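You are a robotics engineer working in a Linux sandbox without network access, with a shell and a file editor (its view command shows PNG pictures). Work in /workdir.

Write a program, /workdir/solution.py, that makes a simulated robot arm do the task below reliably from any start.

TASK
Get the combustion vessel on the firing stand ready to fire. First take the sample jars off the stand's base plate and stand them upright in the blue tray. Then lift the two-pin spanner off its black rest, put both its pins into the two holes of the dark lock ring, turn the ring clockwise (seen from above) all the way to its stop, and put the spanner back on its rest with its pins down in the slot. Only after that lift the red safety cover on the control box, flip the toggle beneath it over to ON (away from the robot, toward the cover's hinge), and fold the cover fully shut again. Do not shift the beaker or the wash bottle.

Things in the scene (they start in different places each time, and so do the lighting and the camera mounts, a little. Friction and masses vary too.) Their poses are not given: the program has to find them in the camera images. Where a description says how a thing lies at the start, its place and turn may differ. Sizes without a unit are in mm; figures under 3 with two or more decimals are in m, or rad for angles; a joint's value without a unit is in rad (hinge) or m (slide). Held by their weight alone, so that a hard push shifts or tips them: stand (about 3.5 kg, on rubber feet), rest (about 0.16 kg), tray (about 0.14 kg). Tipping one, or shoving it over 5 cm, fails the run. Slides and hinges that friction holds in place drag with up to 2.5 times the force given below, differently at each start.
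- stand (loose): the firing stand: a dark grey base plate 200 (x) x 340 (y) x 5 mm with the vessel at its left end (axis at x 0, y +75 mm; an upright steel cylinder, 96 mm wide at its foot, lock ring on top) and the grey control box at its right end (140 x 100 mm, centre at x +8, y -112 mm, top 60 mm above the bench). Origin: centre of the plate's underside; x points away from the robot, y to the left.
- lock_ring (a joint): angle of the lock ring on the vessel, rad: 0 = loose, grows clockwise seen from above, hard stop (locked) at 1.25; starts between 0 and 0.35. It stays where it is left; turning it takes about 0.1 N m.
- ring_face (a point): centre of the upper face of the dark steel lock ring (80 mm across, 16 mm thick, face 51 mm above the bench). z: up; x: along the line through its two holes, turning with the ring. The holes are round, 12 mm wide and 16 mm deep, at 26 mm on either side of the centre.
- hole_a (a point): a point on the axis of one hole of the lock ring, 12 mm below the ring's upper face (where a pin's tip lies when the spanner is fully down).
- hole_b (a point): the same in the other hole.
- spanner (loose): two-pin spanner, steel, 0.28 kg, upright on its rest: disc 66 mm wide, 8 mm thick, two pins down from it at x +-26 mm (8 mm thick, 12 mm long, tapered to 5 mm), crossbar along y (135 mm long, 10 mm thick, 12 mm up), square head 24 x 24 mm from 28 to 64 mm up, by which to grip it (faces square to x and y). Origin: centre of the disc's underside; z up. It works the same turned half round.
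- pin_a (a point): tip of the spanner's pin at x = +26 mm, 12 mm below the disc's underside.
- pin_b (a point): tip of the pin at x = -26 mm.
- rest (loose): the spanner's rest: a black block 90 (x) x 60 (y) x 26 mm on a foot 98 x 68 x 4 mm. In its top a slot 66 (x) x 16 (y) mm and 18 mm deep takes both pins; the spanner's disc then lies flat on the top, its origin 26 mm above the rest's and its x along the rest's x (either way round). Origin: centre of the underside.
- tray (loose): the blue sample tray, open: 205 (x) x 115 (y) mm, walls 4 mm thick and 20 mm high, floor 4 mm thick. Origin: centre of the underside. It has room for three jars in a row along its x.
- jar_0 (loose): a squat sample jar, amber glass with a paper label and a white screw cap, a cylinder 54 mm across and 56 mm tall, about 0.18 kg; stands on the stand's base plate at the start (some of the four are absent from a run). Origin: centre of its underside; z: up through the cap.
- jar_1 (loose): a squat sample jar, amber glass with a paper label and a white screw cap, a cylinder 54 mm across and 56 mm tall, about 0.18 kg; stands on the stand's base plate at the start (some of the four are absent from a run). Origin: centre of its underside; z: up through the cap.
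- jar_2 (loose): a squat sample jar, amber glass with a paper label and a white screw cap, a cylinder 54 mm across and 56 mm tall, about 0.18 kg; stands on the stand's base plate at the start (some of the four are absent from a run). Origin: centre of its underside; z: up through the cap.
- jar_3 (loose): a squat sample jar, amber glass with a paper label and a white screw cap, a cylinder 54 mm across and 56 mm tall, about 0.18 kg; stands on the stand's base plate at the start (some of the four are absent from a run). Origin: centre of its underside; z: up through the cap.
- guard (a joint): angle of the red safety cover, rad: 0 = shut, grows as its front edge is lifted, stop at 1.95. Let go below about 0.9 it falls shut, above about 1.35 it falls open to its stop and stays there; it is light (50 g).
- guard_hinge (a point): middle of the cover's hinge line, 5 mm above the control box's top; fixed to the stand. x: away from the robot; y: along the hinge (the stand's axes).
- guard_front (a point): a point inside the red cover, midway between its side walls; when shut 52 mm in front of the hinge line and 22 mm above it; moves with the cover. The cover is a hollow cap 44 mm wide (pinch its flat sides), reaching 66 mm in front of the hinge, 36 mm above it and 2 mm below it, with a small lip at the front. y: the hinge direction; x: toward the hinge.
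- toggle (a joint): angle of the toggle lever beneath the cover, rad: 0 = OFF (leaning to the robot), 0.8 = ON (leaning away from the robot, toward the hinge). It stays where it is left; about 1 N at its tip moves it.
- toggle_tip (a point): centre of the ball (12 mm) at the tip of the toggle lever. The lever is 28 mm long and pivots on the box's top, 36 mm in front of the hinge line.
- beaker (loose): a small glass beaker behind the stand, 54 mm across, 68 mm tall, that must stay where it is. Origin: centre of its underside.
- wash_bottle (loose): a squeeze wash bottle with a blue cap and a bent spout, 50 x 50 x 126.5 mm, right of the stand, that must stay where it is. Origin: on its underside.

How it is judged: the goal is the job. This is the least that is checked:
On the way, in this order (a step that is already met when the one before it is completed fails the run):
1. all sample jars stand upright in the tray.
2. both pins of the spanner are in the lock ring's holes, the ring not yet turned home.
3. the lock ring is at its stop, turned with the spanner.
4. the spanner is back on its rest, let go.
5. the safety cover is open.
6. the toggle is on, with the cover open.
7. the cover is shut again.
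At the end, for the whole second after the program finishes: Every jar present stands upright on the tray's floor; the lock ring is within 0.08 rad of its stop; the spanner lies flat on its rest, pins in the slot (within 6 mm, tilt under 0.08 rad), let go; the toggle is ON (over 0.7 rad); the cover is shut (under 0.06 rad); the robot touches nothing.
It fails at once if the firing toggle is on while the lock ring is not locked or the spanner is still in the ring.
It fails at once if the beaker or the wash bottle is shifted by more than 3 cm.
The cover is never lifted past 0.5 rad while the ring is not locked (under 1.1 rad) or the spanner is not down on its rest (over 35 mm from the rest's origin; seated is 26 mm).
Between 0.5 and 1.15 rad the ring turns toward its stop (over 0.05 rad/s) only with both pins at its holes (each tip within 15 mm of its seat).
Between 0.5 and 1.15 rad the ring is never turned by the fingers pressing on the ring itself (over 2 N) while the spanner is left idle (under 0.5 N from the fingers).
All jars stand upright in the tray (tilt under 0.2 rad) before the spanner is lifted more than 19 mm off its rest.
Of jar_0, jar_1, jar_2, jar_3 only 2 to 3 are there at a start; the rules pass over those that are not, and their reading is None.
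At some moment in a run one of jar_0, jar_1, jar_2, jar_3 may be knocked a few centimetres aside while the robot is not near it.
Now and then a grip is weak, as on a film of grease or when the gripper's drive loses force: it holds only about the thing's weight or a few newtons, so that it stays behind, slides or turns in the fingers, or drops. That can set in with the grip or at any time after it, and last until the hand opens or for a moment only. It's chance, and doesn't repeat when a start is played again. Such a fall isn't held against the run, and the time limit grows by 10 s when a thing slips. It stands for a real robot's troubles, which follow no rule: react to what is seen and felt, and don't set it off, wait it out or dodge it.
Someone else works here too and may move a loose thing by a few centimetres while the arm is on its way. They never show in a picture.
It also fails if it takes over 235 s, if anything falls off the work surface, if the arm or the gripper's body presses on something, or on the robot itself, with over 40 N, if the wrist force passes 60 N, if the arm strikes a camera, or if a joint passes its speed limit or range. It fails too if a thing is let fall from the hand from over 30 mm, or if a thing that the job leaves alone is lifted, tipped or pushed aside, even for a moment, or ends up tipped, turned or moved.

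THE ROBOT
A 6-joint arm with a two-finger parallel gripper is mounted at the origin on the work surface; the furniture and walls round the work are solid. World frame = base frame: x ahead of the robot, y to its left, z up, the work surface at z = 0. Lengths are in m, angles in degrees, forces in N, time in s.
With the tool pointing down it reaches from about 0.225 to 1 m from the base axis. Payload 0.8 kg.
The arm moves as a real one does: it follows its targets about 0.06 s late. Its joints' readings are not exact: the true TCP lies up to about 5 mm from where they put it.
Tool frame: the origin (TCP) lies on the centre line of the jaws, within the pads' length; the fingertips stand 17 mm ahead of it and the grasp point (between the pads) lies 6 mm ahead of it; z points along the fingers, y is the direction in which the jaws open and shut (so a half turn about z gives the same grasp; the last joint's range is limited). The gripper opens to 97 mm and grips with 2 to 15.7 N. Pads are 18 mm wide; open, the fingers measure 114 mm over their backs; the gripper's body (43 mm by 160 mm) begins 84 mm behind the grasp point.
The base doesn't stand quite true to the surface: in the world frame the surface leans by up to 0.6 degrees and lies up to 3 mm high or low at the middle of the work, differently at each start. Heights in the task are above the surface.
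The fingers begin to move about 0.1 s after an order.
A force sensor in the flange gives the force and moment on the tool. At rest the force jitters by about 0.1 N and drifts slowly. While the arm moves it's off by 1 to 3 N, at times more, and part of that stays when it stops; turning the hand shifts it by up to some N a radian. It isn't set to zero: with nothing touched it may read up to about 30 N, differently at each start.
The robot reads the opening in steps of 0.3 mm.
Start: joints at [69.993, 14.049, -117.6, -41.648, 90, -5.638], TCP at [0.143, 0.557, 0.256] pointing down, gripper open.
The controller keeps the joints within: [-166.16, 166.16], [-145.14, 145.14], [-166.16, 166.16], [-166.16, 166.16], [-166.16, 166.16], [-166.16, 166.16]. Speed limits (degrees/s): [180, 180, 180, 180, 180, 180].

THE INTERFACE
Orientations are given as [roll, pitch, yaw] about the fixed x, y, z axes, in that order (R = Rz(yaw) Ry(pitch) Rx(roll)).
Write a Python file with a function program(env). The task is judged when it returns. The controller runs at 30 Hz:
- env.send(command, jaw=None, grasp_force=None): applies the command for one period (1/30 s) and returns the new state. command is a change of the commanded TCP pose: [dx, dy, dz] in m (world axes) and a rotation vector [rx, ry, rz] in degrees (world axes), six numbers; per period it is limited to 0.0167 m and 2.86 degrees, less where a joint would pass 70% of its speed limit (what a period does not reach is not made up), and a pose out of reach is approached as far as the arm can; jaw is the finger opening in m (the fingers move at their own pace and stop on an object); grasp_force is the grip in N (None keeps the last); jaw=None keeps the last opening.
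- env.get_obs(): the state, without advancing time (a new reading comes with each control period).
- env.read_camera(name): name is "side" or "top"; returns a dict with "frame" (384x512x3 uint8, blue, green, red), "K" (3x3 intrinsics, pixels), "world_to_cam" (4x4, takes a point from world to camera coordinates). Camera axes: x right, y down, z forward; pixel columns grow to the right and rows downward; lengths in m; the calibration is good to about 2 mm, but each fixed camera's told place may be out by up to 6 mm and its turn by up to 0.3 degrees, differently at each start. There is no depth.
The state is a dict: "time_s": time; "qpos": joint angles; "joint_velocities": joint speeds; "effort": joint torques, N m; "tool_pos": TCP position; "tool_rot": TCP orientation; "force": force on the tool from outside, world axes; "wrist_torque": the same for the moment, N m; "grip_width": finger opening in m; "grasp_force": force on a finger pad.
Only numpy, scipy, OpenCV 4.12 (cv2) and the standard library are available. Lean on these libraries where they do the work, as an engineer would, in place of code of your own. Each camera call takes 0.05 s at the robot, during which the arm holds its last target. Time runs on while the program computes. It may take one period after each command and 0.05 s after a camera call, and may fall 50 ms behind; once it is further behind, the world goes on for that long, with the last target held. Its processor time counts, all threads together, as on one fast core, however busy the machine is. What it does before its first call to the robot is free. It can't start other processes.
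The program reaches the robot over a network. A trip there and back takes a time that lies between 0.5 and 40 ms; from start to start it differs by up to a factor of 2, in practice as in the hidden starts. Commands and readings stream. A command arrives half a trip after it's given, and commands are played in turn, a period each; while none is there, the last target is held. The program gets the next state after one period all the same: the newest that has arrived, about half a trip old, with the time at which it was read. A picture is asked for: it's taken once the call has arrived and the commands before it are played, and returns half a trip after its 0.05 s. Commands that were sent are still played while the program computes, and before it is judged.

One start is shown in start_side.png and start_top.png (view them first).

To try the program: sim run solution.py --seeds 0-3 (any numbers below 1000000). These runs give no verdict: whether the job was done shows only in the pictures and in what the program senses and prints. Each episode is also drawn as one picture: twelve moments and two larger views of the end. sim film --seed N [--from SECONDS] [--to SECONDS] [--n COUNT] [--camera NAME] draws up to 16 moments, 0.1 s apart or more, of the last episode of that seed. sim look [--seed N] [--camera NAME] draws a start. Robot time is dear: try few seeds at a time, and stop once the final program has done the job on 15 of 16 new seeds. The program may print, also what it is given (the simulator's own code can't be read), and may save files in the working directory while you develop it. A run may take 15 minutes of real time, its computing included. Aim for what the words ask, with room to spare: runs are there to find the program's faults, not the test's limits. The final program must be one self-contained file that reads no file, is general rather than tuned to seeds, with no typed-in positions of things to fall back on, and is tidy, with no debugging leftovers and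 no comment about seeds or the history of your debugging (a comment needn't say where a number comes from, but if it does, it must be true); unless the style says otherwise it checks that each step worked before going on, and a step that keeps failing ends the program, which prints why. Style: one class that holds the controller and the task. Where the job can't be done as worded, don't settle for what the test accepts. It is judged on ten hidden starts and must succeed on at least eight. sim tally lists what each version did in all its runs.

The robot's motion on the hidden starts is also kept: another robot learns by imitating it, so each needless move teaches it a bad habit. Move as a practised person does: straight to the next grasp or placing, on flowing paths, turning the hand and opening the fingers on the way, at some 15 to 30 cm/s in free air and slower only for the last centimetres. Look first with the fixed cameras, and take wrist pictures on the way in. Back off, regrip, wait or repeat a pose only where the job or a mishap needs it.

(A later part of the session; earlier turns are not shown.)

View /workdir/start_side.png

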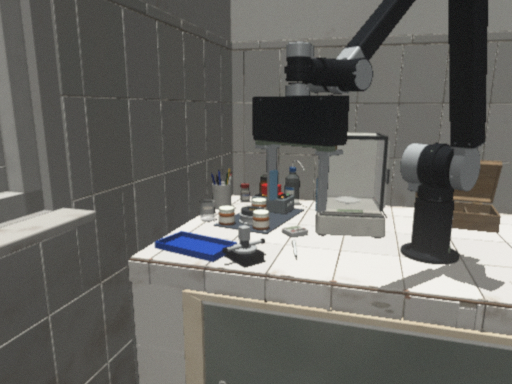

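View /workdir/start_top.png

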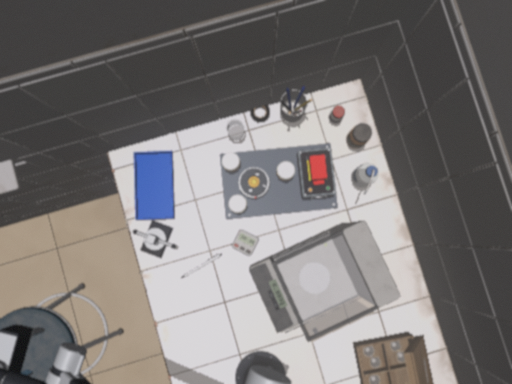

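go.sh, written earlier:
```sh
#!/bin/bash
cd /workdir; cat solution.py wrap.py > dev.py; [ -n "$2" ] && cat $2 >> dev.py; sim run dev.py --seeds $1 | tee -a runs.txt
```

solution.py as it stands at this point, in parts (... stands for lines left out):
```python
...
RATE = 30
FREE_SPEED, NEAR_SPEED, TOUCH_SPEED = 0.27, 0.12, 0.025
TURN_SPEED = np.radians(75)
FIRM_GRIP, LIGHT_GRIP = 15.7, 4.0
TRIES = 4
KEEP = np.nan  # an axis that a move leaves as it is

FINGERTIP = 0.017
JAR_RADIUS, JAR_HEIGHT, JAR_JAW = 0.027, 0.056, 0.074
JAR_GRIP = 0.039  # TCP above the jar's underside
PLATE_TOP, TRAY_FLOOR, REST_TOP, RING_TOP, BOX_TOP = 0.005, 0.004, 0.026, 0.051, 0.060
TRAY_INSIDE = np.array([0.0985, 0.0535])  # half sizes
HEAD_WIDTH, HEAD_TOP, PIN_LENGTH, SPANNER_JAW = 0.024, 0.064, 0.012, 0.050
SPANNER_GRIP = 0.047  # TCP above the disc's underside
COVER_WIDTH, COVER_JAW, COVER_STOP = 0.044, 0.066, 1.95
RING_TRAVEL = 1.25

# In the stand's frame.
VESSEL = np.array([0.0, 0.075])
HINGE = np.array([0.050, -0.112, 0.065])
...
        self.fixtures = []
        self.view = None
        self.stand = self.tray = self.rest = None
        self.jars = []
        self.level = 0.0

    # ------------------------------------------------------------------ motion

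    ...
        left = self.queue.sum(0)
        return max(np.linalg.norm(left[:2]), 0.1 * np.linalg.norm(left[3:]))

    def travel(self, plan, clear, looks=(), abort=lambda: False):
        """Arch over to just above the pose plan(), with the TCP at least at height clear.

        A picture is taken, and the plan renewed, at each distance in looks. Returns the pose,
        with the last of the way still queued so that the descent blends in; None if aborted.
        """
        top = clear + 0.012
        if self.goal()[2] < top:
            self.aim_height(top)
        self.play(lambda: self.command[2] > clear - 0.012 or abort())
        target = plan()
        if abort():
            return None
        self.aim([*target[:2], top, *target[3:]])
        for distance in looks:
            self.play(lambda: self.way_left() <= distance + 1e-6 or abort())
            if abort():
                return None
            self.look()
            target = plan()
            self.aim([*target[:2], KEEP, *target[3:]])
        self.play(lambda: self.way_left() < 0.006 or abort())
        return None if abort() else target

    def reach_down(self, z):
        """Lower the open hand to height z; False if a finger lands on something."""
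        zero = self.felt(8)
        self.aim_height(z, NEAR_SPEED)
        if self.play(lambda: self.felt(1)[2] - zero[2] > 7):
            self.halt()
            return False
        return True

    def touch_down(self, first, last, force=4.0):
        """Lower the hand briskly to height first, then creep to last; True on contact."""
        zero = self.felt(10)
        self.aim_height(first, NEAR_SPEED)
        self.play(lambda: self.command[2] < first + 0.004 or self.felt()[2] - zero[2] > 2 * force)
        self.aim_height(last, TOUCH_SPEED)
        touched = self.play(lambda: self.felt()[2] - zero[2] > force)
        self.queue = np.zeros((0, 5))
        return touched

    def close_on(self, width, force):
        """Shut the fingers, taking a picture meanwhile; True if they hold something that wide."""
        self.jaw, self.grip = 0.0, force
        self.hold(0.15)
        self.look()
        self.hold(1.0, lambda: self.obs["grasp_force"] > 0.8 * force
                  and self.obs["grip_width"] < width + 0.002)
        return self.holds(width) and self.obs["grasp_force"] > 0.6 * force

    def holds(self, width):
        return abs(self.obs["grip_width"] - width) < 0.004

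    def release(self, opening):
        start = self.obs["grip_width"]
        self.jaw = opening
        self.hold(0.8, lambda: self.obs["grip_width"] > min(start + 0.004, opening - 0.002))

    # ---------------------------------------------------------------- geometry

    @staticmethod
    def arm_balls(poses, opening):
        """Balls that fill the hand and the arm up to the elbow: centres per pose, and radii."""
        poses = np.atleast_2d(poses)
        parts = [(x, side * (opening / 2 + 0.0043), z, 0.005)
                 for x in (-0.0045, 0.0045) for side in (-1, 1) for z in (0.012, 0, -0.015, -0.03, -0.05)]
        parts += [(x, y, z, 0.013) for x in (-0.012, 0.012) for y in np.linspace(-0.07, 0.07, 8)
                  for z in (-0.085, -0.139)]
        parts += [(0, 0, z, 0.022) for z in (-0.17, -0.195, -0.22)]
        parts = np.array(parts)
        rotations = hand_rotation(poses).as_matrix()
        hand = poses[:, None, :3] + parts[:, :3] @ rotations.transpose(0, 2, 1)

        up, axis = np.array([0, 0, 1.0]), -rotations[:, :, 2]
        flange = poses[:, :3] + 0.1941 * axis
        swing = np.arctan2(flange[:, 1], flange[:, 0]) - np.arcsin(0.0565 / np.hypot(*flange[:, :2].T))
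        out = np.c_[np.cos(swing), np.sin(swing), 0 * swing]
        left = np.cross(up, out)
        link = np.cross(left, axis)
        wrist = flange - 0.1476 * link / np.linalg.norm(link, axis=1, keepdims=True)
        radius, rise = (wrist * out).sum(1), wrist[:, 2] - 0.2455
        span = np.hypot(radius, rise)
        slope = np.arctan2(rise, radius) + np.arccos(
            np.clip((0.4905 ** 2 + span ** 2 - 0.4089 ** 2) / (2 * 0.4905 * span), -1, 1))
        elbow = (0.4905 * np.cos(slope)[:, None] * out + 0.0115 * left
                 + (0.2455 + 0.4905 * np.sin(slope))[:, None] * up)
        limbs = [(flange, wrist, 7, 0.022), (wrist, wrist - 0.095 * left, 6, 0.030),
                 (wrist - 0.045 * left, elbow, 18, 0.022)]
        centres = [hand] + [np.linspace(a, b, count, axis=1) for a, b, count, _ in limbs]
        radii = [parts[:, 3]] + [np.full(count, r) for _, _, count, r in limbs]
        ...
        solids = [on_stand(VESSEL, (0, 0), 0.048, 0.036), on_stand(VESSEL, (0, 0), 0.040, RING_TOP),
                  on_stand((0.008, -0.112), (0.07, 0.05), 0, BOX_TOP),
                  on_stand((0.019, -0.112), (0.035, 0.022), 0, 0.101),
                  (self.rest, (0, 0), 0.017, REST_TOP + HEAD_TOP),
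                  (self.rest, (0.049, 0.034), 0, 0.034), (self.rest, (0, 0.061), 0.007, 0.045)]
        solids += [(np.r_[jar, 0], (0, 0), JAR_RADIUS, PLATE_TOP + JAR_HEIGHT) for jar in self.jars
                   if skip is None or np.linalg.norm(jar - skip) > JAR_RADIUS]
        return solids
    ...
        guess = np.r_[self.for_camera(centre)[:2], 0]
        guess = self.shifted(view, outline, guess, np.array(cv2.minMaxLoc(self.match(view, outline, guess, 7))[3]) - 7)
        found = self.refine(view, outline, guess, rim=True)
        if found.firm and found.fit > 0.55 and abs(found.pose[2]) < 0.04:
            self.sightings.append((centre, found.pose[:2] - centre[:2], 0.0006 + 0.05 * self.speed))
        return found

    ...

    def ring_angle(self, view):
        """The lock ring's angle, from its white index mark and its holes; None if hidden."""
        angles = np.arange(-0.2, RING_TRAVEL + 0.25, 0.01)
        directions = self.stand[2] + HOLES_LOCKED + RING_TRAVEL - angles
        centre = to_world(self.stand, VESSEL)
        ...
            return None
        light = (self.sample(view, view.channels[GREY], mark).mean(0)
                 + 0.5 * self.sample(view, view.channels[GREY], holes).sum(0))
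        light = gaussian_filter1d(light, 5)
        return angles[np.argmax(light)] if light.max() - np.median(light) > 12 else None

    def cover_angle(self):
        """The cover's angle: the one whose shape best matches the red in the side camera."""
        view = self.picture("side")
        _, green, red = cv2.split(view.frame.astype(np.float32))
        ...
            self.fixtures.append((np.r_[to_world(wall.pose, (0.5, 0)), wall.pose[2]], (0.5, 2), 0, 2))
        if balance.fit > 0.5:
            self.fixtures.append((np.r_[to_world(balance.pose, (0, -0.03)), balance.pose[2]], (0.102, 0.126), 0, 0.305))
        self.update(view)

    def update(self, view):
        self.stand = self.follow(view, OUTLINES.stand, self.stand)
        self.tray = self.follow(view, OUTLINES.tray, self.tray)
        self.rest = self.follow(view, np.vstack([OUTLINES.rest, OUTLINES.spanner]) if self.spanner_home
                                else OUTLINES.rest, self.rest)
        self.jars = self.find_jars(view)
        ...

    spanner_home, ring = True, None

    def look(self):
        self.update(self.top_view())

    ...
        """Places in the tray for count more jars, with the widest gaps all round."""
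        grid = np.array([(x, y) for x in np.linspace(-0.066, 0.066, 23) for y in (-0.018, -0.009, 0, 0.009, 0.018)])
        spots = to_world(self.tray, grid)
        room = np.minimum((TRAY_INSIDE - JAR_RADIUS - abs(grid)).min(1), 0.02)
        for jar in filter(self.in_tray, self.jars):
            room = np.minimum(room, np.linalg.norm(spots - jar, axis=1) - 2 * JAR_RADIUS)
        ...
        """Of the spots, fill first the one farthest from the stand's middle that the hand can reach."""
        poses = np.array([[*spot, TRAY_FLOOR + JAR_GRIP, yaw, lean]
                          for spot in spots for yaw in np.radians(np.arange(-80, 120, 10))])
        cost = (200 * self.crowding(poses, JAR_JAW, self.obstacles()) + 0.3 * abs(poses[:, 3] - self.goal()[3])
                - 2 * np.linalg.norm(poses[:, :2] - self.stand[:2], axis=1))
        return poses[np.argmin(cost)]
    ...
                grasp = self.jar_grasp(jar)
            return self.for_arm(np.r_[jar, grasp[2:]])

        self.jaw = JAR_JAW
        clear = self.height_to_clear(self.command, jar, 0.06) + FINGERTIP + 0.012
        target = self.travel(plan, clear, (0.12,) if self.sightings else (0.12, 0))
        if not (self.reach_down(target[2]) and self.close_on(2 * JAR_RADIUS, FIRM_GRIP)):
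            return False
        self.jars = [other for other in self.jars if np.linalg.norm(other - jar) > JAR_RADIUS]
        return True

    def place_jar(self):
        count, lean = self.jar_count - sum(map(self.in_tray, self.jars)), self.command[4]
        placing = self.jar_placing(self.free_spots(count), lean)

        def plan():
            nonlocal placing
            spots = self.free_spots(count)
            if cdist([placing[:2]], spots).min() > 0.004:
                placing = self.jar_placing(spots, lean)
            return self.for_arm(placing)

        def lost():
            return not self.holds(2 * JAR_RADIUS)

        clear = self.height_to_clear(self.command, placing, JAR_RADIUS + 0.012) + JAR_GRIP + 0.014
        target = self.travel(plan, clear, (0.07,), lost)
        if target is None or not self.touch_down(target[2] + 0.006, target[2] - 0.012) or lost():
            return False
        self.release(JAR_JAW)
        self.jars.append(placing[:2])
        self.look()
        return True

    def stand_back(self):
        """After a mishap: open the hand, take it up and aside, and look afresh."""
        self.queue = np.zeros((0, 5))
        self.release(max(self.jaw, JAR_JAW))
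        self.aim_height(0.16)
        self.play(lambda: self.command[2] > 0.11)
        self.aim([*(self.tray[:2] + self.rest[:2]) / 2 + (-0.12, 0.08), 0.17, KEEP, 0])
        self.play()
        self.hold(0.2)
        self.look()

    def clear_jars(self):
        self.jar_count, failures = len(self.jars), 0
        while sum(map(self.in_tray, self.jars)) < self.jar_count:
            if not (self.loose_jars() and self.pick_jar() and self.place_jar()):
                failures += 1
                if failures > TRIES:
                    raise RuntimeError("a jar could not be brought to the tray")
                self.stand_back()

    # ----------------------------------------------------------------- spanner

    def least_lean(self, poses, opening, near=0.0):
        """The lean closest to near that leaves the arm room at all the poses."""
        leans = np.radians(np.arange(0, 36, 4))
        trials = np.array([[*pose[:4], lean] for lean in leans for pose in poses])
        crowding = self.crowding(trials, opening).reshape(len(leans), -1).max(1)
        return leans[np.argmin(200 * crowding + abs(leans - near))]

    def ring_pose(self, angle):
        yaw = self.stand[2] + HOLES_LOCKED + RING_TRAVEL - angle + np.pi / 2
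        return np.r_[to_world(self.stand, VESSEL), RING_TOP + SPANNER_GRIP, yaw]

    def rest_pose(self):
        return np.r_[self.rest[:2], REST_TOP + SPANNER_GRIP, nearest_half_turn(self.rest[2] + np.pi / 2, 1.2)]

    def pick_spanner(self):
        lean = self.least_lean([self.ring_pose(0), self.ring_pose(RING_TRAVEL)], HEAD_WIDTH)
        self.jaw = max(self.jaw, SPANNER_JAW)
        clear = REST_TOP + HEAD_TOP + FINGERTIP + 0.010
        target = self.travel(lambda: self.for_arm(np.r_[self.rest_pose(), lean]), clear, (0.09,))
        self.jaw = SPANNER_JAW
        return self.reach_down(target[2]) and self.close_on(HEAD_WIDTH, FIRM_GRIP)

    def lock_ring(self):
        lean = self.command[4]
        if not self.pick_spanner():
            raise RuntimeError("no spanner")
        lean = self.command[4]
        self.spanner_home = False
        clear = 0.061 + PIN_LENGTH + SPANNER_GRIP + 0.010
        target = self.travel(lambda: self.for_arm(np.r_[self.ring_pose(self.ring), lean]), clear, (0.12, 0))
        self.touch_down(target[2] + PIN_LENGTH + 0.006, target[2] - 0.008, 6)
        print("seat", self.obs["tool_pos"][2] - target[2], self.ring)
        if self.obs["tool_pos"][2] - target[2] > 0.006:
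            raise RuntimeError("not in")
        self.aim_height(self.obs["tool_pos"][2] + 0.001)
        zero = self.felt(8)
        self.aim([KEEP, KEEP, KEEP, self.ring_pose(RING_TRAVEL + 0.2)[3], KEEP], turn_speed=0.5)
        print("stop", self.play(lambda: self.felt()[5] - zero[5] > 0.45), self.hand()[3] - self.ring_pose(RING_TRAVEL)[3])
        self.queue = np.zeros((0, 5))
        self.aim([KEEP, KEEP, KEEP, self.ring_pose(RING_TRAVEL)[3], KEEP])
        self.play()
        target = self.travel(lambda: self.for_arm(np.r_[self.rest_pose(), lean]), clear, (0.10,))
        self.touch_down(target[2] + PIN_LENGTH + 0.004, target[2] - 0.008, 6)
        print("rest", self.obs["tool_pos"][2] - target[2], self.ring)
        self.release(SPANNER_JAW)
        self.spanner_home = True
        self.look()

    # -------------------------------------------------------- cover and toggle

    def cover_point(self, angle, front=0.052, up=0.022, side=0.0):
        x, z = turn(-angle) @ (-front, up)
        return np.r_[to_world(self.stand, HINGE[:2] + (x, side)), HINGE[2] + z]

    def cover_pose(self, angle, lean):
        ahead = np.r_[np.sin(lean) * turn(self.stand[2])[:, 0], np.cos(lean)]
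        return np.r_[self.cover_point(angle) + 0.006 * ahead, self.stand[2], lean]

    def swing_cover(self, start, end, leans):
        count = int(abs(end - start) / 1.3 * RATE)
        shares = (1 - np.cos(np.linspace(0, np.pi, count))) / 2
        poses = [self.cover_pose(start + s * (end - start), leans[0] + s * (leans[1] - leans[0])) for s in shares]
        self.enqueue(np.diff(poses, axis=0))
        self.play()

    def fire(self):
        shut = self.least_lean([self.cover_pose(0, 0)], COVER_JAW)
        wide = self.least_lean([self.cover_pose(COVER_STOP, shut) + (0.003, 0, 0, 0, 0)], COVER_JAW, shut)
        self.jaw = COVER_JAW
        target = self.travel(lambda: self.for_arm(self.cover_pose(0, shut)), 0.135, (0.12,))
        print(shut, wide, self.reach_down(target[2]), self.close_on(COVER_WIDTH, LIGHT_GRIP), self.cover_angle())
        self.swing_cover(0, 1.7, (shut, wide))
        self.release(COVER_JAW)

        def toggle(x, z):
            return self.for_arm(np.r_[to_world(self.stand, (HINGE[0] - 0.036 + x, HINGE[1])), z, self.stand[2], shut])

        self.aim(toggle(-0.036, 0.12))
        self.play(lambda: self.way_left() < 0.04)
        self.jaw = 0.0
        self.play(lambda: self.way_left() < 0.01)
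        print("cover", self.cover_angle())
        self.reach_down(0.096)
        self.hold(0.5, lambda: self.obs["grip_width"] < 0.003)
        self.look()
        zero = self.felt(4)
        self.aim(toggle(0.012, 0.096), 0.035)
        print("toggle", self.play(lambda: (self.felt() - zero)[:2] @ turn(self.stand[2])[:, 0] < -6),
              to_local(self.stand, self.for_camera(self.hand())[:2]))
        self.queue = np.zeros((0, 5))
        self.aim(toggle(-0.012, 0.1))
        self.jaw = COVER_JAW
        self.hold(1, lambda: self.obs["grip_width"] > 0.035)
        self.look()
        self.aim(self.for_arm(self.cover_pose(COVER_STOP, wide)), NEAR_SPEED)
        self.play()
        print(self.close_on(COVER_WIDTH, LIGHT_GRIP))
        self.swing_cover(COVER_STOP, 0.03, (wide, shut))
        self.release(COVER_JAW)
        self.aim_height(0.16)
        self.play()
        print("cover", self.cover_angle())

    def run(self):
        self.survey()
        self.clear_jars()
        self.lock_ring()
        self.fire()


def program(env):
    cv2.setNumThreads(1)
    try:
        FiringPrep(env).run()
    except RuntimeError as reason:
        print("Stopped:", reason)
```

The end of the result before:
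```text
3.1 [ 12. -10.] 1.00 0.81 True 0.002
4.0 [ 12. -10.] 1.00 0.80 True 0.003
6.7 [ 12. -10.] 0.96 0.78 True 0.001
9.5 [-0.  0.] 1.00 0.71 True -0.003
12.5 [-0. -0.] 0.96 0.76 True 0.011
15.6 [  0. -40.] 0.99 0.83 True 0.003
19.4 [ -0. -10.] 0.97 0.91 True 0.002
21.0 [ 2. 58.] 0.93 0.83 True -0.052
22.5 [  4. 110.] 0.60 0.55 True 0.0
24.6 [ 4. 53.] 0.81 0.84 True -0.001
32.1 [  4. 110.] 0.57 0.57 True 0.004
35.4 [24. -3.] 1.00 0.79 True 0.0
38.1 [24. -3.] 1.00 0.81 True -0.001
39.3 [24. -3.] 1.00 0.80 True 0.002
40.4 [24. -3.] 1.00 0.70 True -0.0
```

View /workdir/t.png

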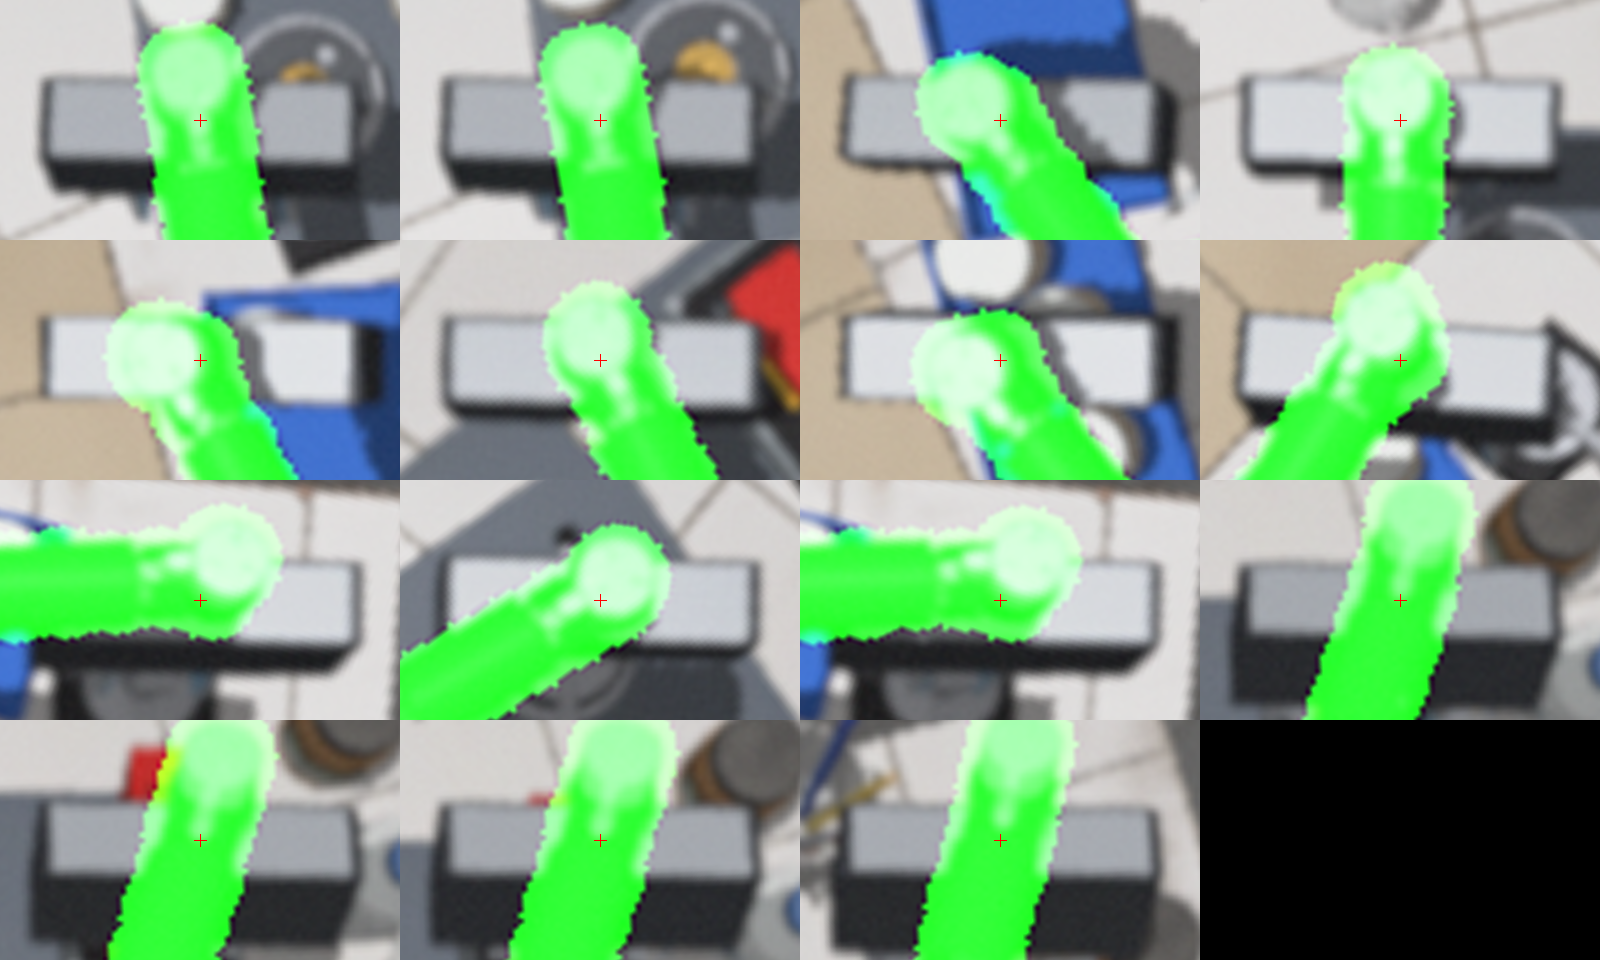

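```bash
cd /workdir; python3 - <<'E'
s=open('solution.py').read()
def rep(a,b,n=1):
    global s
    assert s.count(a)>=1,a
    s=s.replace(a,b)
def between(a,b,new):
    global s
    i=s.index(a);j=s.index(b,i);s=s[:i]+new+s[j:]
rep("FIRM_GRIP, LIGHT_GRIP = 15.7, 4.0","FIRM_GRIP, COVER_GRIP, TOGGLE_GRIP = 15.7, 4.0, 7.0")
rep("JAR_GRIP = 0.039","JAR_GRIP = 0.042")
rep("JAR_RADIUS, JAR_HEIGHT, JAR_JAW = 0.027, 0.056, 0.074","JAR_RADIUS, JAR_HEIGHT, JAR_JAW, TRAY_JAW = 0.027, 0.056, 0.074, 0.066")
rep("RING_TRAVEL = 1.25\n","RING_TRAVEL = 1.25\nLEVER, BALL, TOGGLE_THROW = 0.028, 0.012, 0.4  # the toggle leans by its throw either way\n")
rep("""        self.jars = []
        self.level = 0.0
""","""        self.jars, self.jar_count = [], 0
        self.ring = None  # the lock ring's angle
        self.spanner_on = "rest"  # or "hand", "ring", or None if it has been lost
        self.spanner = None  # x, y, height and yaw of its origin, while it is not in the hand
        self.held_at = np.zeros(2)  # its origin from the TCP, along the hand's x and up
""")
between("    def travel(self","    # ---------------------------------------------------------------- geometry",'''    def travel(self, plan, clear, looks=(), abort=lambda: False):
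        """Arch over to just above the pose plan(), with the TCP at least at height clear.

        A picture is taken, and the plan renewed, at each distance in looks. Returns the pose,
        with the last of the way still queued so that the descent blends in; None if aborted.
        """
        top = clear + 0.012
        if self.goal()[2] < top:
            self.aim_height(top)
        self.play(lambda: self.command[2] > clear - 0.012 or abort())
        for distance in (np.inf, *looks):
            self.play(lambda: self.way_left() <= distance + 1e-6 or abort())
            if abort():
                return None
            if distance in looks:
                self.look()
            target = plan()
            self.aim([*target[:2], top, *target[3:]])
        self.play(lambda: self.way_left() < 0.006 or abort())
        return None if abort() else target

    def reach(self, target, speed=NEAR_SPEED):
        """Bring the open hand to target; False if a finger runs into something."""
        zero = self.felt(8)
        self.aim(target, speed)
        if self.play(lambda: np.linalg.norm((self.felt() - zero)[:3]) > 9):
            self.halt()
            return False
        return True

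    def touch_down(self, z, slow_from, beyond=0.010):
        """Lower what is held until it bears on something, creeping from slow_from above z.

        Returns how far above z that was, or None if nothing firm was felt.
        """
        zero = self.felt(10)[2]
        if self.goal()[2] > z + slow_from:
            self.aim_height(z + slow_from, NEAR_SPEED)
        touched = self.play(lambda: self.felt()[2] - zero > 7 or self.command[2] < z + slow_from + 0.004)
        if self.felt()[2] - zero <= 7:
            self.aim_height(z - beyond, TOUCH_SPEED)
            touched = self.play(lambda: self.felt(1)[2] - zero > 5)
        self.halt()
        return self.obs["tool_pos"][2] - z if touched else None

    def close_on(self, width, force):
        """Shut the fingers, taking a picture meanwhile; True if they hold something that wide.

        A grip that does not come up to its force is opened and taken again.
        """
        opening = self.jaw
        for _ in range(2):
            self.jaw, self.grip = 0.0, force
            self.hold(0.15)
            self.look()
            if self.hold(0.7, lambda: self.obs["grasp_force"] > 0.8 * force and self.holds(width)):
                return True
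            if not self.holds(width):
                return False
            self.release(opening)
            self.hold(0.1)
        return False

    def holds(self, width):
        return abs(self.obs["grip_width"] - width) < 0.004

    def release(self, opening):
        start = self.obs["grip_width"]
        self.jaw = opening
        self.hold(0.8, lambda: self.obs["grip_width"] > min(start + 0.004, opening - 0.002))

    def stand_back(self, around=0.09):
        """After a mishap: take the hand up, and aside until the camera sees round the spot."""
        self.halt()
        spot = self.hand()
        self.aim_height(max(0.16, spot[2]))
        self.play(lambda: self.command[2] > 0.13)
        bearing = max(np.arctan2(pose[1], pose[0]) for pose in (self.tray, self.rest)) + 0.4
        aside = np.r_[np.linalg.norm(self.tray[:2]) * turn(bearing)[:, 0], self.goal()[2:4], 0]
        circle = spot[:2] + around * OUTLINES.jar[:, 2:4]
        watched = np.c_[np.vstack([circle, (circle + spot[:2]) / 2]), np.full(2 * len(circle), 0.04)]
        for pose in np.linspace(self.goal(), aside, 9)[1:]:
            centres, radii = self.arm_balls(pose, self.obs["grip_width"])
            if not self.sample(self.view, self.mask_of(self.view, centres[0], radii + 0.008), watched, False).any():
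                break
        self.aim(pose)
        self.play()
        self.look()

''')
rep("""                  (self.rest, (0, 0), 0.017, REST_TOP + HEAD_TOP),
                  (self.rest, (0.049, 0.034), 0, 0.034), (self.rest, (0, 0.061), 0.007, 0.045)]
""","""                  (self.rest, (0.049, 0.034), 0, 0.034), (self.tray, (0.1025, 0.0575), 0, 0.016)]
        if self.spanner_on == "rest":
            solids += [(self.rest, (0, 0), 0.017, REST_TOP + HEAD_TOP), (self.rest, (0, 0.061), 0.007, 0.045)]
""")
rep("0.0006 + 0.05 * self.speed))","0.0006 / found.seen ** 2 + 0.05 * self.speed))")
rep("found.fit > 0.55 and abs(found.pose[2]) < 0.04","found.fit > 0.55 and abs(found.pose[2]) < 0.03")
between("        light = gaussian_filter1d(light, 5)","    def cover_angle",'''        light = gaussian_filter1d(light, 5)
        ridge = light[30:-30] - np.maximum(light[:-60], light[60:])
        return angles[30 + np.argmax(light[30:-30] * (ridge > 0.7 * ridge.max()))] if ridge.max() > 12 else None

''')
rep("angles = np.arange(-0.2, RING_TRAVEL + 0.25, 0.01)","angles = np.arange(-0.4, RING_TRAVEL + 0.4, 0.01)")
between("        self.rest = self.follow(","    def look(self)",'''        loaded = np.vstack([OUTLINES.rest, OUTLINES.spanner])
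        self.rest = self.follow(view, loaded if self.spanner_on == "rest" else OUTLINES.rest, self.rest)
        self.jars = self.find_jars(view)
        angle = self.ring_angle(view) if self.spanner_on in ("rest", "hand") else None
        self.ring = self.ring if angle is None else angle

''')
rep("""        self.update(view)

    def update""","""        self.update(view)
        self.jar_count = len(self.jars)

    def update""")
rep("room = np.minimum((TRAY_INSIDE - JAR_RADIUS - abs(grid)).min(1), 0.02)","room = (TRAY_INSIDE - (JAR_RADIUS, TRAY_JAW / 2) - abs(grid)).min(1)")
rep("self.crowding(poses, JAR_JAW, self.obstacles()) + 0.3","self.crowding(poses, TRAY_JAW, self.obstacles()) + 0.3")
between("        self.jaw = JAR_JAW\n        clear","def program(env)",'''        clear = self.height_to_clear(self.command, jar, 0.06) + FINGERTIP + 0.012
        self.rise(clear)
        self.jaw = JAR_JAW
        target = self.travel(plan, clear, (0.12,) if self.sightings else (0.12, 0))
        if not (self.reach(target) and self.close_on(2 * JAR_RADIUS, FIRM_GRIP)):
            return False
        self.jars = [other for other in self.jars if np.linalg.norm(other - jar) > JAR_RADIUS]
        return True

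    def place_jar(self):
        """Carry the held jar to the tray and let go of it there; False if it was lost on the way."""
        count = max(1, self.jar_count - sum(map(self.in_tray, self.jars)))
        lean = self.command[4]
        placing = self.jar_placing(self.free_spots(count), lean)

        def plan():
            nonlocal placing
            spots = self.free_spots(count)
            if cdist([placing[:2]], spots).min() > 0.004:
                placing = self.jar_placing(spots, lean)
            return self.for_arm(placing)

        def lost():
            return not self.holds(2 * JAR_RADIUS)

        for _ in range(TRIES):
            clear = self.height_to_clear(self.command, placing, JAR_RADIUS + 0.012) + JAR_GRIP + 0.014
            target = self.travel(plan, clear, (0.07,), lost)
            if target is None:
                return False
            height = self.touch_down(target[2], 0.006)
            if lost():
                return False
            if height is not None and height > 0.008:
                # Either the jar has slid down in the fingers, or something is now in its way.
                tray, jars = self.tray, self.jars
                self.stand_back()
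                moved = np.linalg.norm(self.tray[:2] - tray[:2]) > 0.004 or any(
                    np.linalg.norm(jar - placing[:2]) < 2 * JAR_RADIUS for jar in self.jars)
                if moved or lost():
                    continue
                target = self.travel(plan, clear + height, (), lost)
                if target is None:
                    return False
                self.touch_down(target[2], height + 0.006)
            self.release(TRAY_JAW)
            self.jars.append(placing[:2])
            self.look()
            return True
        raise RuntimeError("there is no clear place in the tray to set the jar down")

    def jars_cleared(self):
        return sum(map(self.in_tray, self.jars)) >= self.jar_count and not self.loose_jars()

    def clear_jars(self):
        failures = 0
        while not self.jars_cleared():
            if not (self.loose_jars() and self.pick_jar() and self.place_jar()):
                failures += 1
                if failures > TRIES:
                    raise RuntimeError("a jar could not be brought to the tray")
                self.halt()
                self.release(JAR_JAW)
                self.stand_back(0.09 if len(self.jars) == self.jar_count else 0.2)

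    # ----------------------------------------------------------------- spanner

    def least_lean(self, poses, opening, near=0.0):
        """The lean closest to near that leaves the arm room at all the poses."""
        leans = np.radians(np.arange(0, 36, 4))
        trials = np.array([[*pose[:4], lean] for lean in leans for pose in poses])
        crowding = self.crowding(trials, opening).reshape(len(leans), -1).max(1)
        return leans[np.argmin(200 * crowding + abs(leans - near))]

    def seat_on_ring(self, angle):
        """The spanner's origin and yaw with its pins in the holes of the ring at that angle."""
        return np.r_[to_world(self.stand, VESSEL), RING_TOP, self.stand[2] + HOLES_LOCKED + RING_TRAVEL - angle]

    def seat_on_rest(self):
        return np.r_[self.rest[:2], REST_TOP, nearest_half_turn(self.rest[2], -0.3)]

    def holding_pose(self, seat, lean):
        """The hand's pose that puts the held spanner at seat; the jaws shut along its pins' line."""
        yaw = seat[3] + np.pi / 2
        return np.r_[seat[:2] - self.held_at[0] * turn(yaw)[:, 0], seat[2] - self.held_at[1], yaw, lean]

    def find_spanner(self):
        """Note where the last picture shows the spanner, which is not in the hand."""
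        self.spanner_on = None
        for name, seat in (("rest", self.seat_on_rest()), ("ring", self.seat_on_ring(RING_TRAVEL / 2))):
            outline = OUTLINES.spanner + (seat[2] - REST_TOP) * np.array([0, 0, 0, 0, 1, 1, 0, 0])
            found = self.search(self.view, outline, seat[[0, 1, 3]], 2, 0.2 if name == "rest" else 0.8)
            if found.fit > 0.6 and found.seen > 0.7 and np.linalg.norm(found.pose[:2] - seat[:2]) < 0.0055:
                self.spanner_on, self.spanner = name, np.r_[found.pose[:2], seat[2], found.pose[2]]
                return

    def pick_spanner(self, undisturbed):
        """Grip the spanner by its head. While undisturbed, it lies square on its rest."""
        def seat():
            return self.seat_on_rest() if undisturbed else self.spanner

        self.held_at = np.array([0, -SPANNER_GRIP])
        lean = self.least_lean([self.holding_pose(self.seat_on_ring(a), 0) for a in (0, RING_TRAVEL)], HEAD_WIDTH)
        clear = max(seat()[2], REST_TOP) + HEAD_TOP + FINGERTIP + 0.010
        self.rise(clear)
        self.jaw = SPANNER_JAW
        target = self.travel(lambda: self.for_arm(self.holding_pose(seat(), lean)), clear, (0.09,))
        if not self.reach(target):
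            return False
        origin = seat()
        if not self.close_on(HEAD_WIDTH, FIRM_GRIP):
            return False
        hand = self.for_camera(self.hand())
        self.held_at = np.array([(origin[:2] - hand[:2]) @ turn(hand[3])[:, 0], origin[2] - hand[2]])
        return True

    def spanner_lost(self):
        return not self.holds(HEAD_WIDTH)

    def seat_spanner(self, seat, looks):
        """Carry the held spanner over to seat() and feel its pins in; True if it went fully down."""
        lean = self.command[4]
        self.spanner_on = "hand"

        def plan():
            return self.for_arm(self.holding_pose(seat(), lean))

        self.aim_height(self.goal()[2] + PIN_LENGTH + 0.004, 0.07)
        self.play(lambda: self.queue[:, 2].sum() < 0.004)
        tallest = max(RING_TOP, self.height_to_clear(self.command, seat(), 0.045))
        target = self.travel(plan, tallest + PIN_LENGTH - self.held_at[1] + 0.010, looks, self.spanner_lost)
        if target is None:
            return False
        height = self.touch_down(target[2], PIN_LENGTH + 0.005)
        for shift in 0.004 * OUTLINES.jar[[0, 16, 8, 24, 4, 20, 12, 28], 2:4]:
            if height is None or self.spanner_lost() or abs(height - PIN_LENGTH) > 0.006:
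                break
            self.aim_height(target[2] + height + 0.006, NEAR_SPEED)
            self.hold(0.2)
            self.look()
            self.aim([*(plan()[:2] + shift), KEEP, KEEP, KEEP], NEAR_SPEED)
            self.play()
            self.hold(0.15)
            height = self.touch_down(target[2], PIN_LENGTH + 0.02)
        print("seat", height)
        return height is not None and height < 0.006 and not self.spanner_lost()

    def turn_ring(self):
        """Turn the seated spanner clockwise until the ring's stop is felt."""
        home = self.seat_on_ring(RING_TRAVEL)[3] + np.pi / 2
        self.aim_height(self.obs["tool_pos"][2] + 0.002, NEAR_SPEED)
        torques = [self.felt(4)[5]]

        def stopped():
            torques.append(self.felt(1)[5])
            running = np.median(torques[-12:])
            return self.spanner_lost() or torques[-1] - torques[0] > 0.8 or (
                self.hand()[3] < home + 0.05 and torques[-1] - running > 0.2)

        self.aim([KEEP, KEEP, KEEP, home + 0.05, KEEP], turn_speed=0.8)
        felt_stop = self.play(lambda: stopped() or self.command[3] < home + 0.09)
        if self.command[3] < home + 0.09:
            self.aim([KEEP, KEEP, KEEP, home - 0.25, KEEP], turn_speed=0.35)
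            felt_stop = self.play(stopped)
        self.halt()
        reached = self.hand()[3]
        print("stop", felt_stop, reached - home, torques[-1] - torques[0])
        self.aim([KEEP, KEEP, KEEP, reached + 0.05, KEEP])
        self.play()
        locked = felt_stop and reached < home + 0.03 and not self.spanner_lost()
        if locked:
            self.ring = RING_TRAVEL
        return locked

    def ring_locked(self):
        return self.ring > RING_TRAVEL - 0.1

    def use_spanner(self, undisturbed):
        """Pick up the spanner, lock the ring if it is not locked, and put the spanner on its rest."""
        if not self.pick_spanner(undisturbed):
            return False
        if not self.jars_cleared():
            return False
        if self.spanner_on == "ring" or (
                not self.ring_locked() and self.seat_spanner(lambda: self.seat_on_ring(self.ring), (0.12, 0.002))):
            self.spanner_on = "ring"
            if not self.turn_ring():
                return False
        for _ in range(2):
            if self.spanner_lost():
                return False
            if self.seat_spanner(self.seat_on_rest, (0.10,)):
                self.release(SPANNER_JAW)
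                self.spanner_on = "rest"
                self.look()
                return self.ring_locked()
            self.stand_back()
        return False

    def lock_ring(self):
        for attempt in range(TRIES + 1):
            if self.use_spanner(attempt == 0):
                return
            self.halt()
            self.release(SPANNER_JAW)
            self.spanner_on = None
            self.stand_back(0.2)
            self.find_spanner()
            if self.spanner_on is None:
                raise RuntimeError("the spanner is lost")
            self.look()
            if self.spanner_on == "rest":
                if self.ring_locked():
                    return
                self.clear_jars()
        raise RuntimeError("the ring could not be locked and the spanner put back")

    # -------------------------------------------------------- cover and toggle

    def cover_point(self, angle, front=0.052, up=0.022, side=0.0):
        x, z = turn(-angle) @ (-front, up)
        return np.r_[to_world(self.stand, HINGE[:2] + (x, side)), HINGE[2] + z]

    def toggle_point(self, tilt):
        xy = to_world(self.stand, HINGE[:2] + (LEVER * np.sin(tilt) - 0.036, 0))
        return np.r_[xy, BOX_TOP + LEVER * np.cos(tilt)]

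    def pinch_pose(self, point, lean):
        """The arm's pose with point between the pads and the jaws shutting along the hinge."""
        upward = np.r_[np.sin(lean) * turn(self.stand[2])[:, 0], np.cos(lean)]
        return self.for_arm(np.r_[point + 0.006 * upward, self.stand[2], lean])

    def box_lean(self, point, near):
        return self.least_lean([self.pinch_pose(point, near)], COVER_JAW, near)

    def sweep(self, poses, seconds):
        """Queue a smooth run through evenly spaced poses, the first of which the hand is at."""
        shares = (1 - np.cos(np.linspace(0, np.pi, round(seconds * RATE) + 1))) / 2
        knots = np.linspace(0, 1, len(poses))
        self.enqueue(np.diff([np.interp(shares, knots, axis) for axis in np.transpose(poses)]).T)

    def swing_cover(self, start, end):
        """Pinch the cover's sides at angle start, lead it to angle end and let go."""
        lean = self.box_lean(self.cover_point(start), self.goal()[4])
        self.jaw = COVER_JAW
        if self.reach(self.pinch_pose(self.cover_point(start), lean)) and self.close_on(COVER_WIDTH, COVER_GRIP):
            self.halt()
            leans = np.linspace(lean, self.box_lean(self.cover_point(end), lean), 20)
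            self.sweep([self.pinch_pose(self.cover_point(a), b) for a, b in zip(np.linspace(start, end, 20), leans)],
                       0.4 + 0.55 * abs(end - start))
            if self.play(lambda: self.obs["grip_width"] < COVER_WIDTH - 0.004):
                self.halt()
        self.release(COVER_JAW)

    def open_cover(self):
        """Open the cover, and bring the open fingers either side of the toggle."""
        lean = self.box_lean(self.cover_point(0), 0.0)
        self.rise(0.135)
        self.jaw = COVER_JAW
        self.travel(lambda: self.pinch_pose(self.cover_point(0), lean), 0.135, (0.12,))
        self.find_spanner()
        if self.spanner_on != "rest" or not self.ring_locked():
            raise RuntimeError("the spanner is not on its rest, or the ring not locked")
        angle = 0.0
        for _ in range(TRIES):
            self.swing_cover(angle, 1.7)
            self.look()
            ball = self.toggle_point(-TOGGLE_THROW)
            self.aim(self.pinch_pose(ball, self.box_lean(ball, self.goal()[4])), 0.18)
            self.play(lambda: self.way_left() < 0.02)
            angle = self.cover_angle()
            if angle > 1.6:
                return
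            self.play()
            self.hold(0.3)
            angle = self.cover_angle()
        raise RuntimeError("the cover would not open")

    def push_toggle(self, tilt):
        """Pinch the toggle's ball at that tilt and lead it over; True if its stop is felt."""
        lean = self.goal()[4]
        self.jaw = 0.03
        if not (self.reach(self.pinch_pose(self.toggle_point(tilt), lean)) and self.close_on(BALL, TOGGLE_GRIP)):
            return False
        self.halt()
        zero, start = self.felt(2), self.obs["tool_pos"]
        ahead = turn(self.stand[2])[:, 0]
        onward = np.r_[np.cos(TOGGLE_THROW) * ahead, -np.sin(TOGGLE_THROW)]
        needed = LEVER * (np.sin(TOGGLE_THROW) - np.sin(tilt)) - 0.003
        self.sweep([self.pinch_pose(self.toggle_point(t), lean) for t in np.linspace(tilt, TOGGLE_THROW + 0.4, 12)], 1.1)

        def stopped():
            return (self.obs["tool_pos"] - start)[:2] @ ahead > needed and (zero - self.felt())[:3] @ onward > 5.5

        felt_stop = self.play(stopped) or self.hold(0.2, stopped)
        print("toggle", felt_stop, (self.obs["tool_pos"] - start)[:2] @ ahead)
        self.halt()
        return felt_stop

    def flip_toggle(self):
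        for tilt in (-TOGGLE_THROW, 0.2, -0.1, -TOGGLE_THROW):
            done = self.push_toggle(tilt)
            self.release(COVER_JAW if done else 0.03)
            if done:
                self.hold(0.3, lambda: self.obs["grip_width"] > 0.03)
                return
        raise RuntimeError("the toggle would not go over")

    def shut_cover(self):
        angle = COVER_STOP
        for _ in range(TRIES):
            self.swing_cover(angle, 0.0)
            self.aim_height(0.15)
            self.play()
            angle = self.cover_angle()
            if angle < 0.25:
                return
        raise RuntimeError("the cover would not shut")

    def run(self):
        self.survey()
        self.clear_jars()
        self.lock_ring()
        self.open_cover()
        self.flip_toggle()
        self.shut_cover()


''')
rep('''        top = clear + 0.012
        if self.goal()[2] < top:
            self.aim_height(top)
        self.play(lambda: self.command[2] > clear - 0.012 or abort())
''','''        top = clear + 0.012
        self.rise(clear, abort)
''')
rep('''    def travel(self''','''    def rise(self, clear, abort=lambda: False):
        """Start upward, and return when the hand may begin to move sideways."""
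        if self.goal()[2] < clear + 0.011:
            self.aim_height(clear + 0.012)
        self.play(lambda: self.command[2] > clear - 0.012 or abort())

    def travel(self''')
open('solution.py','w').write(s)
E
python3 off.py | cut -c1-36; time ./go.sh 0-3
```

```text
seed 0: ran (43.98 s, 0.2 s of it while the program computed)
  peaks (forces smoothed over 0.04 s; joint_speed as a share of its limit): {'wrist_N': 19.44, 'joint_speed': 0.43}; upsets: ['jar_0 knocked at 41.4 s']
  printed:
    seat -0.001453993269652648
    stop True -0.09181399043716221 0.49718944548395294
    seat 0.0011398733229403823
    toggle True 0.020610261813964602
    log 219557297
seed 1: ran (35.43 s, 0.29 s of it while the program computed)
  peaks (forces smoothed over 0.04 s; joint_speed as a share of its limit): {'wrist_N': 13.19, 'joint_speed': 0.3}
  printed:
    seat -0.0011398737984120305
    stop True -0.09519878211272159 0.3649420565350742
    seat 0.0009351152001293161
    toggle True 0.022798142994046002
    log 219556909
seed 2: ran (41.01 s, 0.28 s of it while the program computed)
  peaks (forces smoothed over 0.04 s; joint_speed as a share of its limit): {'wrist_N': 12.19, 'joint_speed': 0.48}; upsets: ['tray was moved 19 mm at 2.0 s']
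  printed:
    seat -0.0008098620269791357
    stop True -0.10193813521533324 0.5712020729637621
    seat 0.000781393312535017
    toggle True 0.02386644587022805
    log 219557541
seed 3: ran (49.39 s, 0.17 s of it while the program computed)
  peaks (forces smoothed over 0.04 s; joint_speed as a share of its limit): {'wrist_N': 16.97, 'joint_speed': 0.46}; upsets: ['tray was moved 25 mm at 1.0 s', 'jar_3 knocked at 28.8 s']
  printed:
    seat -0.0002636890880595988
    stop False -0.24553434155936338 0.45878889656693894
    stop True -0.09062368854112912 0.3612630777149785
    seat 0.0007356726607171543
    toggle True 0.02001884906961932
    log 219557936
seed 0 drawn, picture: /workdir/pics/film_22_0.png
seed 1 drawn, picture: /workdir/pics/film_22_1.png
seed 2 drawn, picture: /workdir/pics/film_22_2.png
seed 3 drawn, picture: /workdir/pics/film_22_3.png
4 run
Traceback (most recent call last):
  File "/workdir/off.py", line 23, in <module>
    print('%.2f %.3f %.3f %.3f'%(t1-t,t2-t1,(t3-t2)/len(g),t4-t3),len(r.jars),'ring %.2f'%r.ring,[f[0].round(3) for f in r.fixtures],r.cover_angle(),[(*np.degrees(x[3:]).round().tolist(),round(1e3*r.clearance(x,S.JAR_JAW,r.obstacles(x[:2]))[0]),round(1e3*r.clearance(x,S.JAR_JAW,r.fixtures)[0])) for x in g],np.degrees([r.least_lean([r.ring_pose(0)],.024),r.least_lean([r.cover_pose(0,0)],.06)]))
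                                                                                                                                                                                                                                                                                                                                              ^^^^^^^^^^^
AttributeError: 'FiringPrep' object has no attribute 'ring_pose'. Did you mean: 'pinch_pose'?

real	2m43.696s
user	0m0.086s
sys	0m0.024s
```

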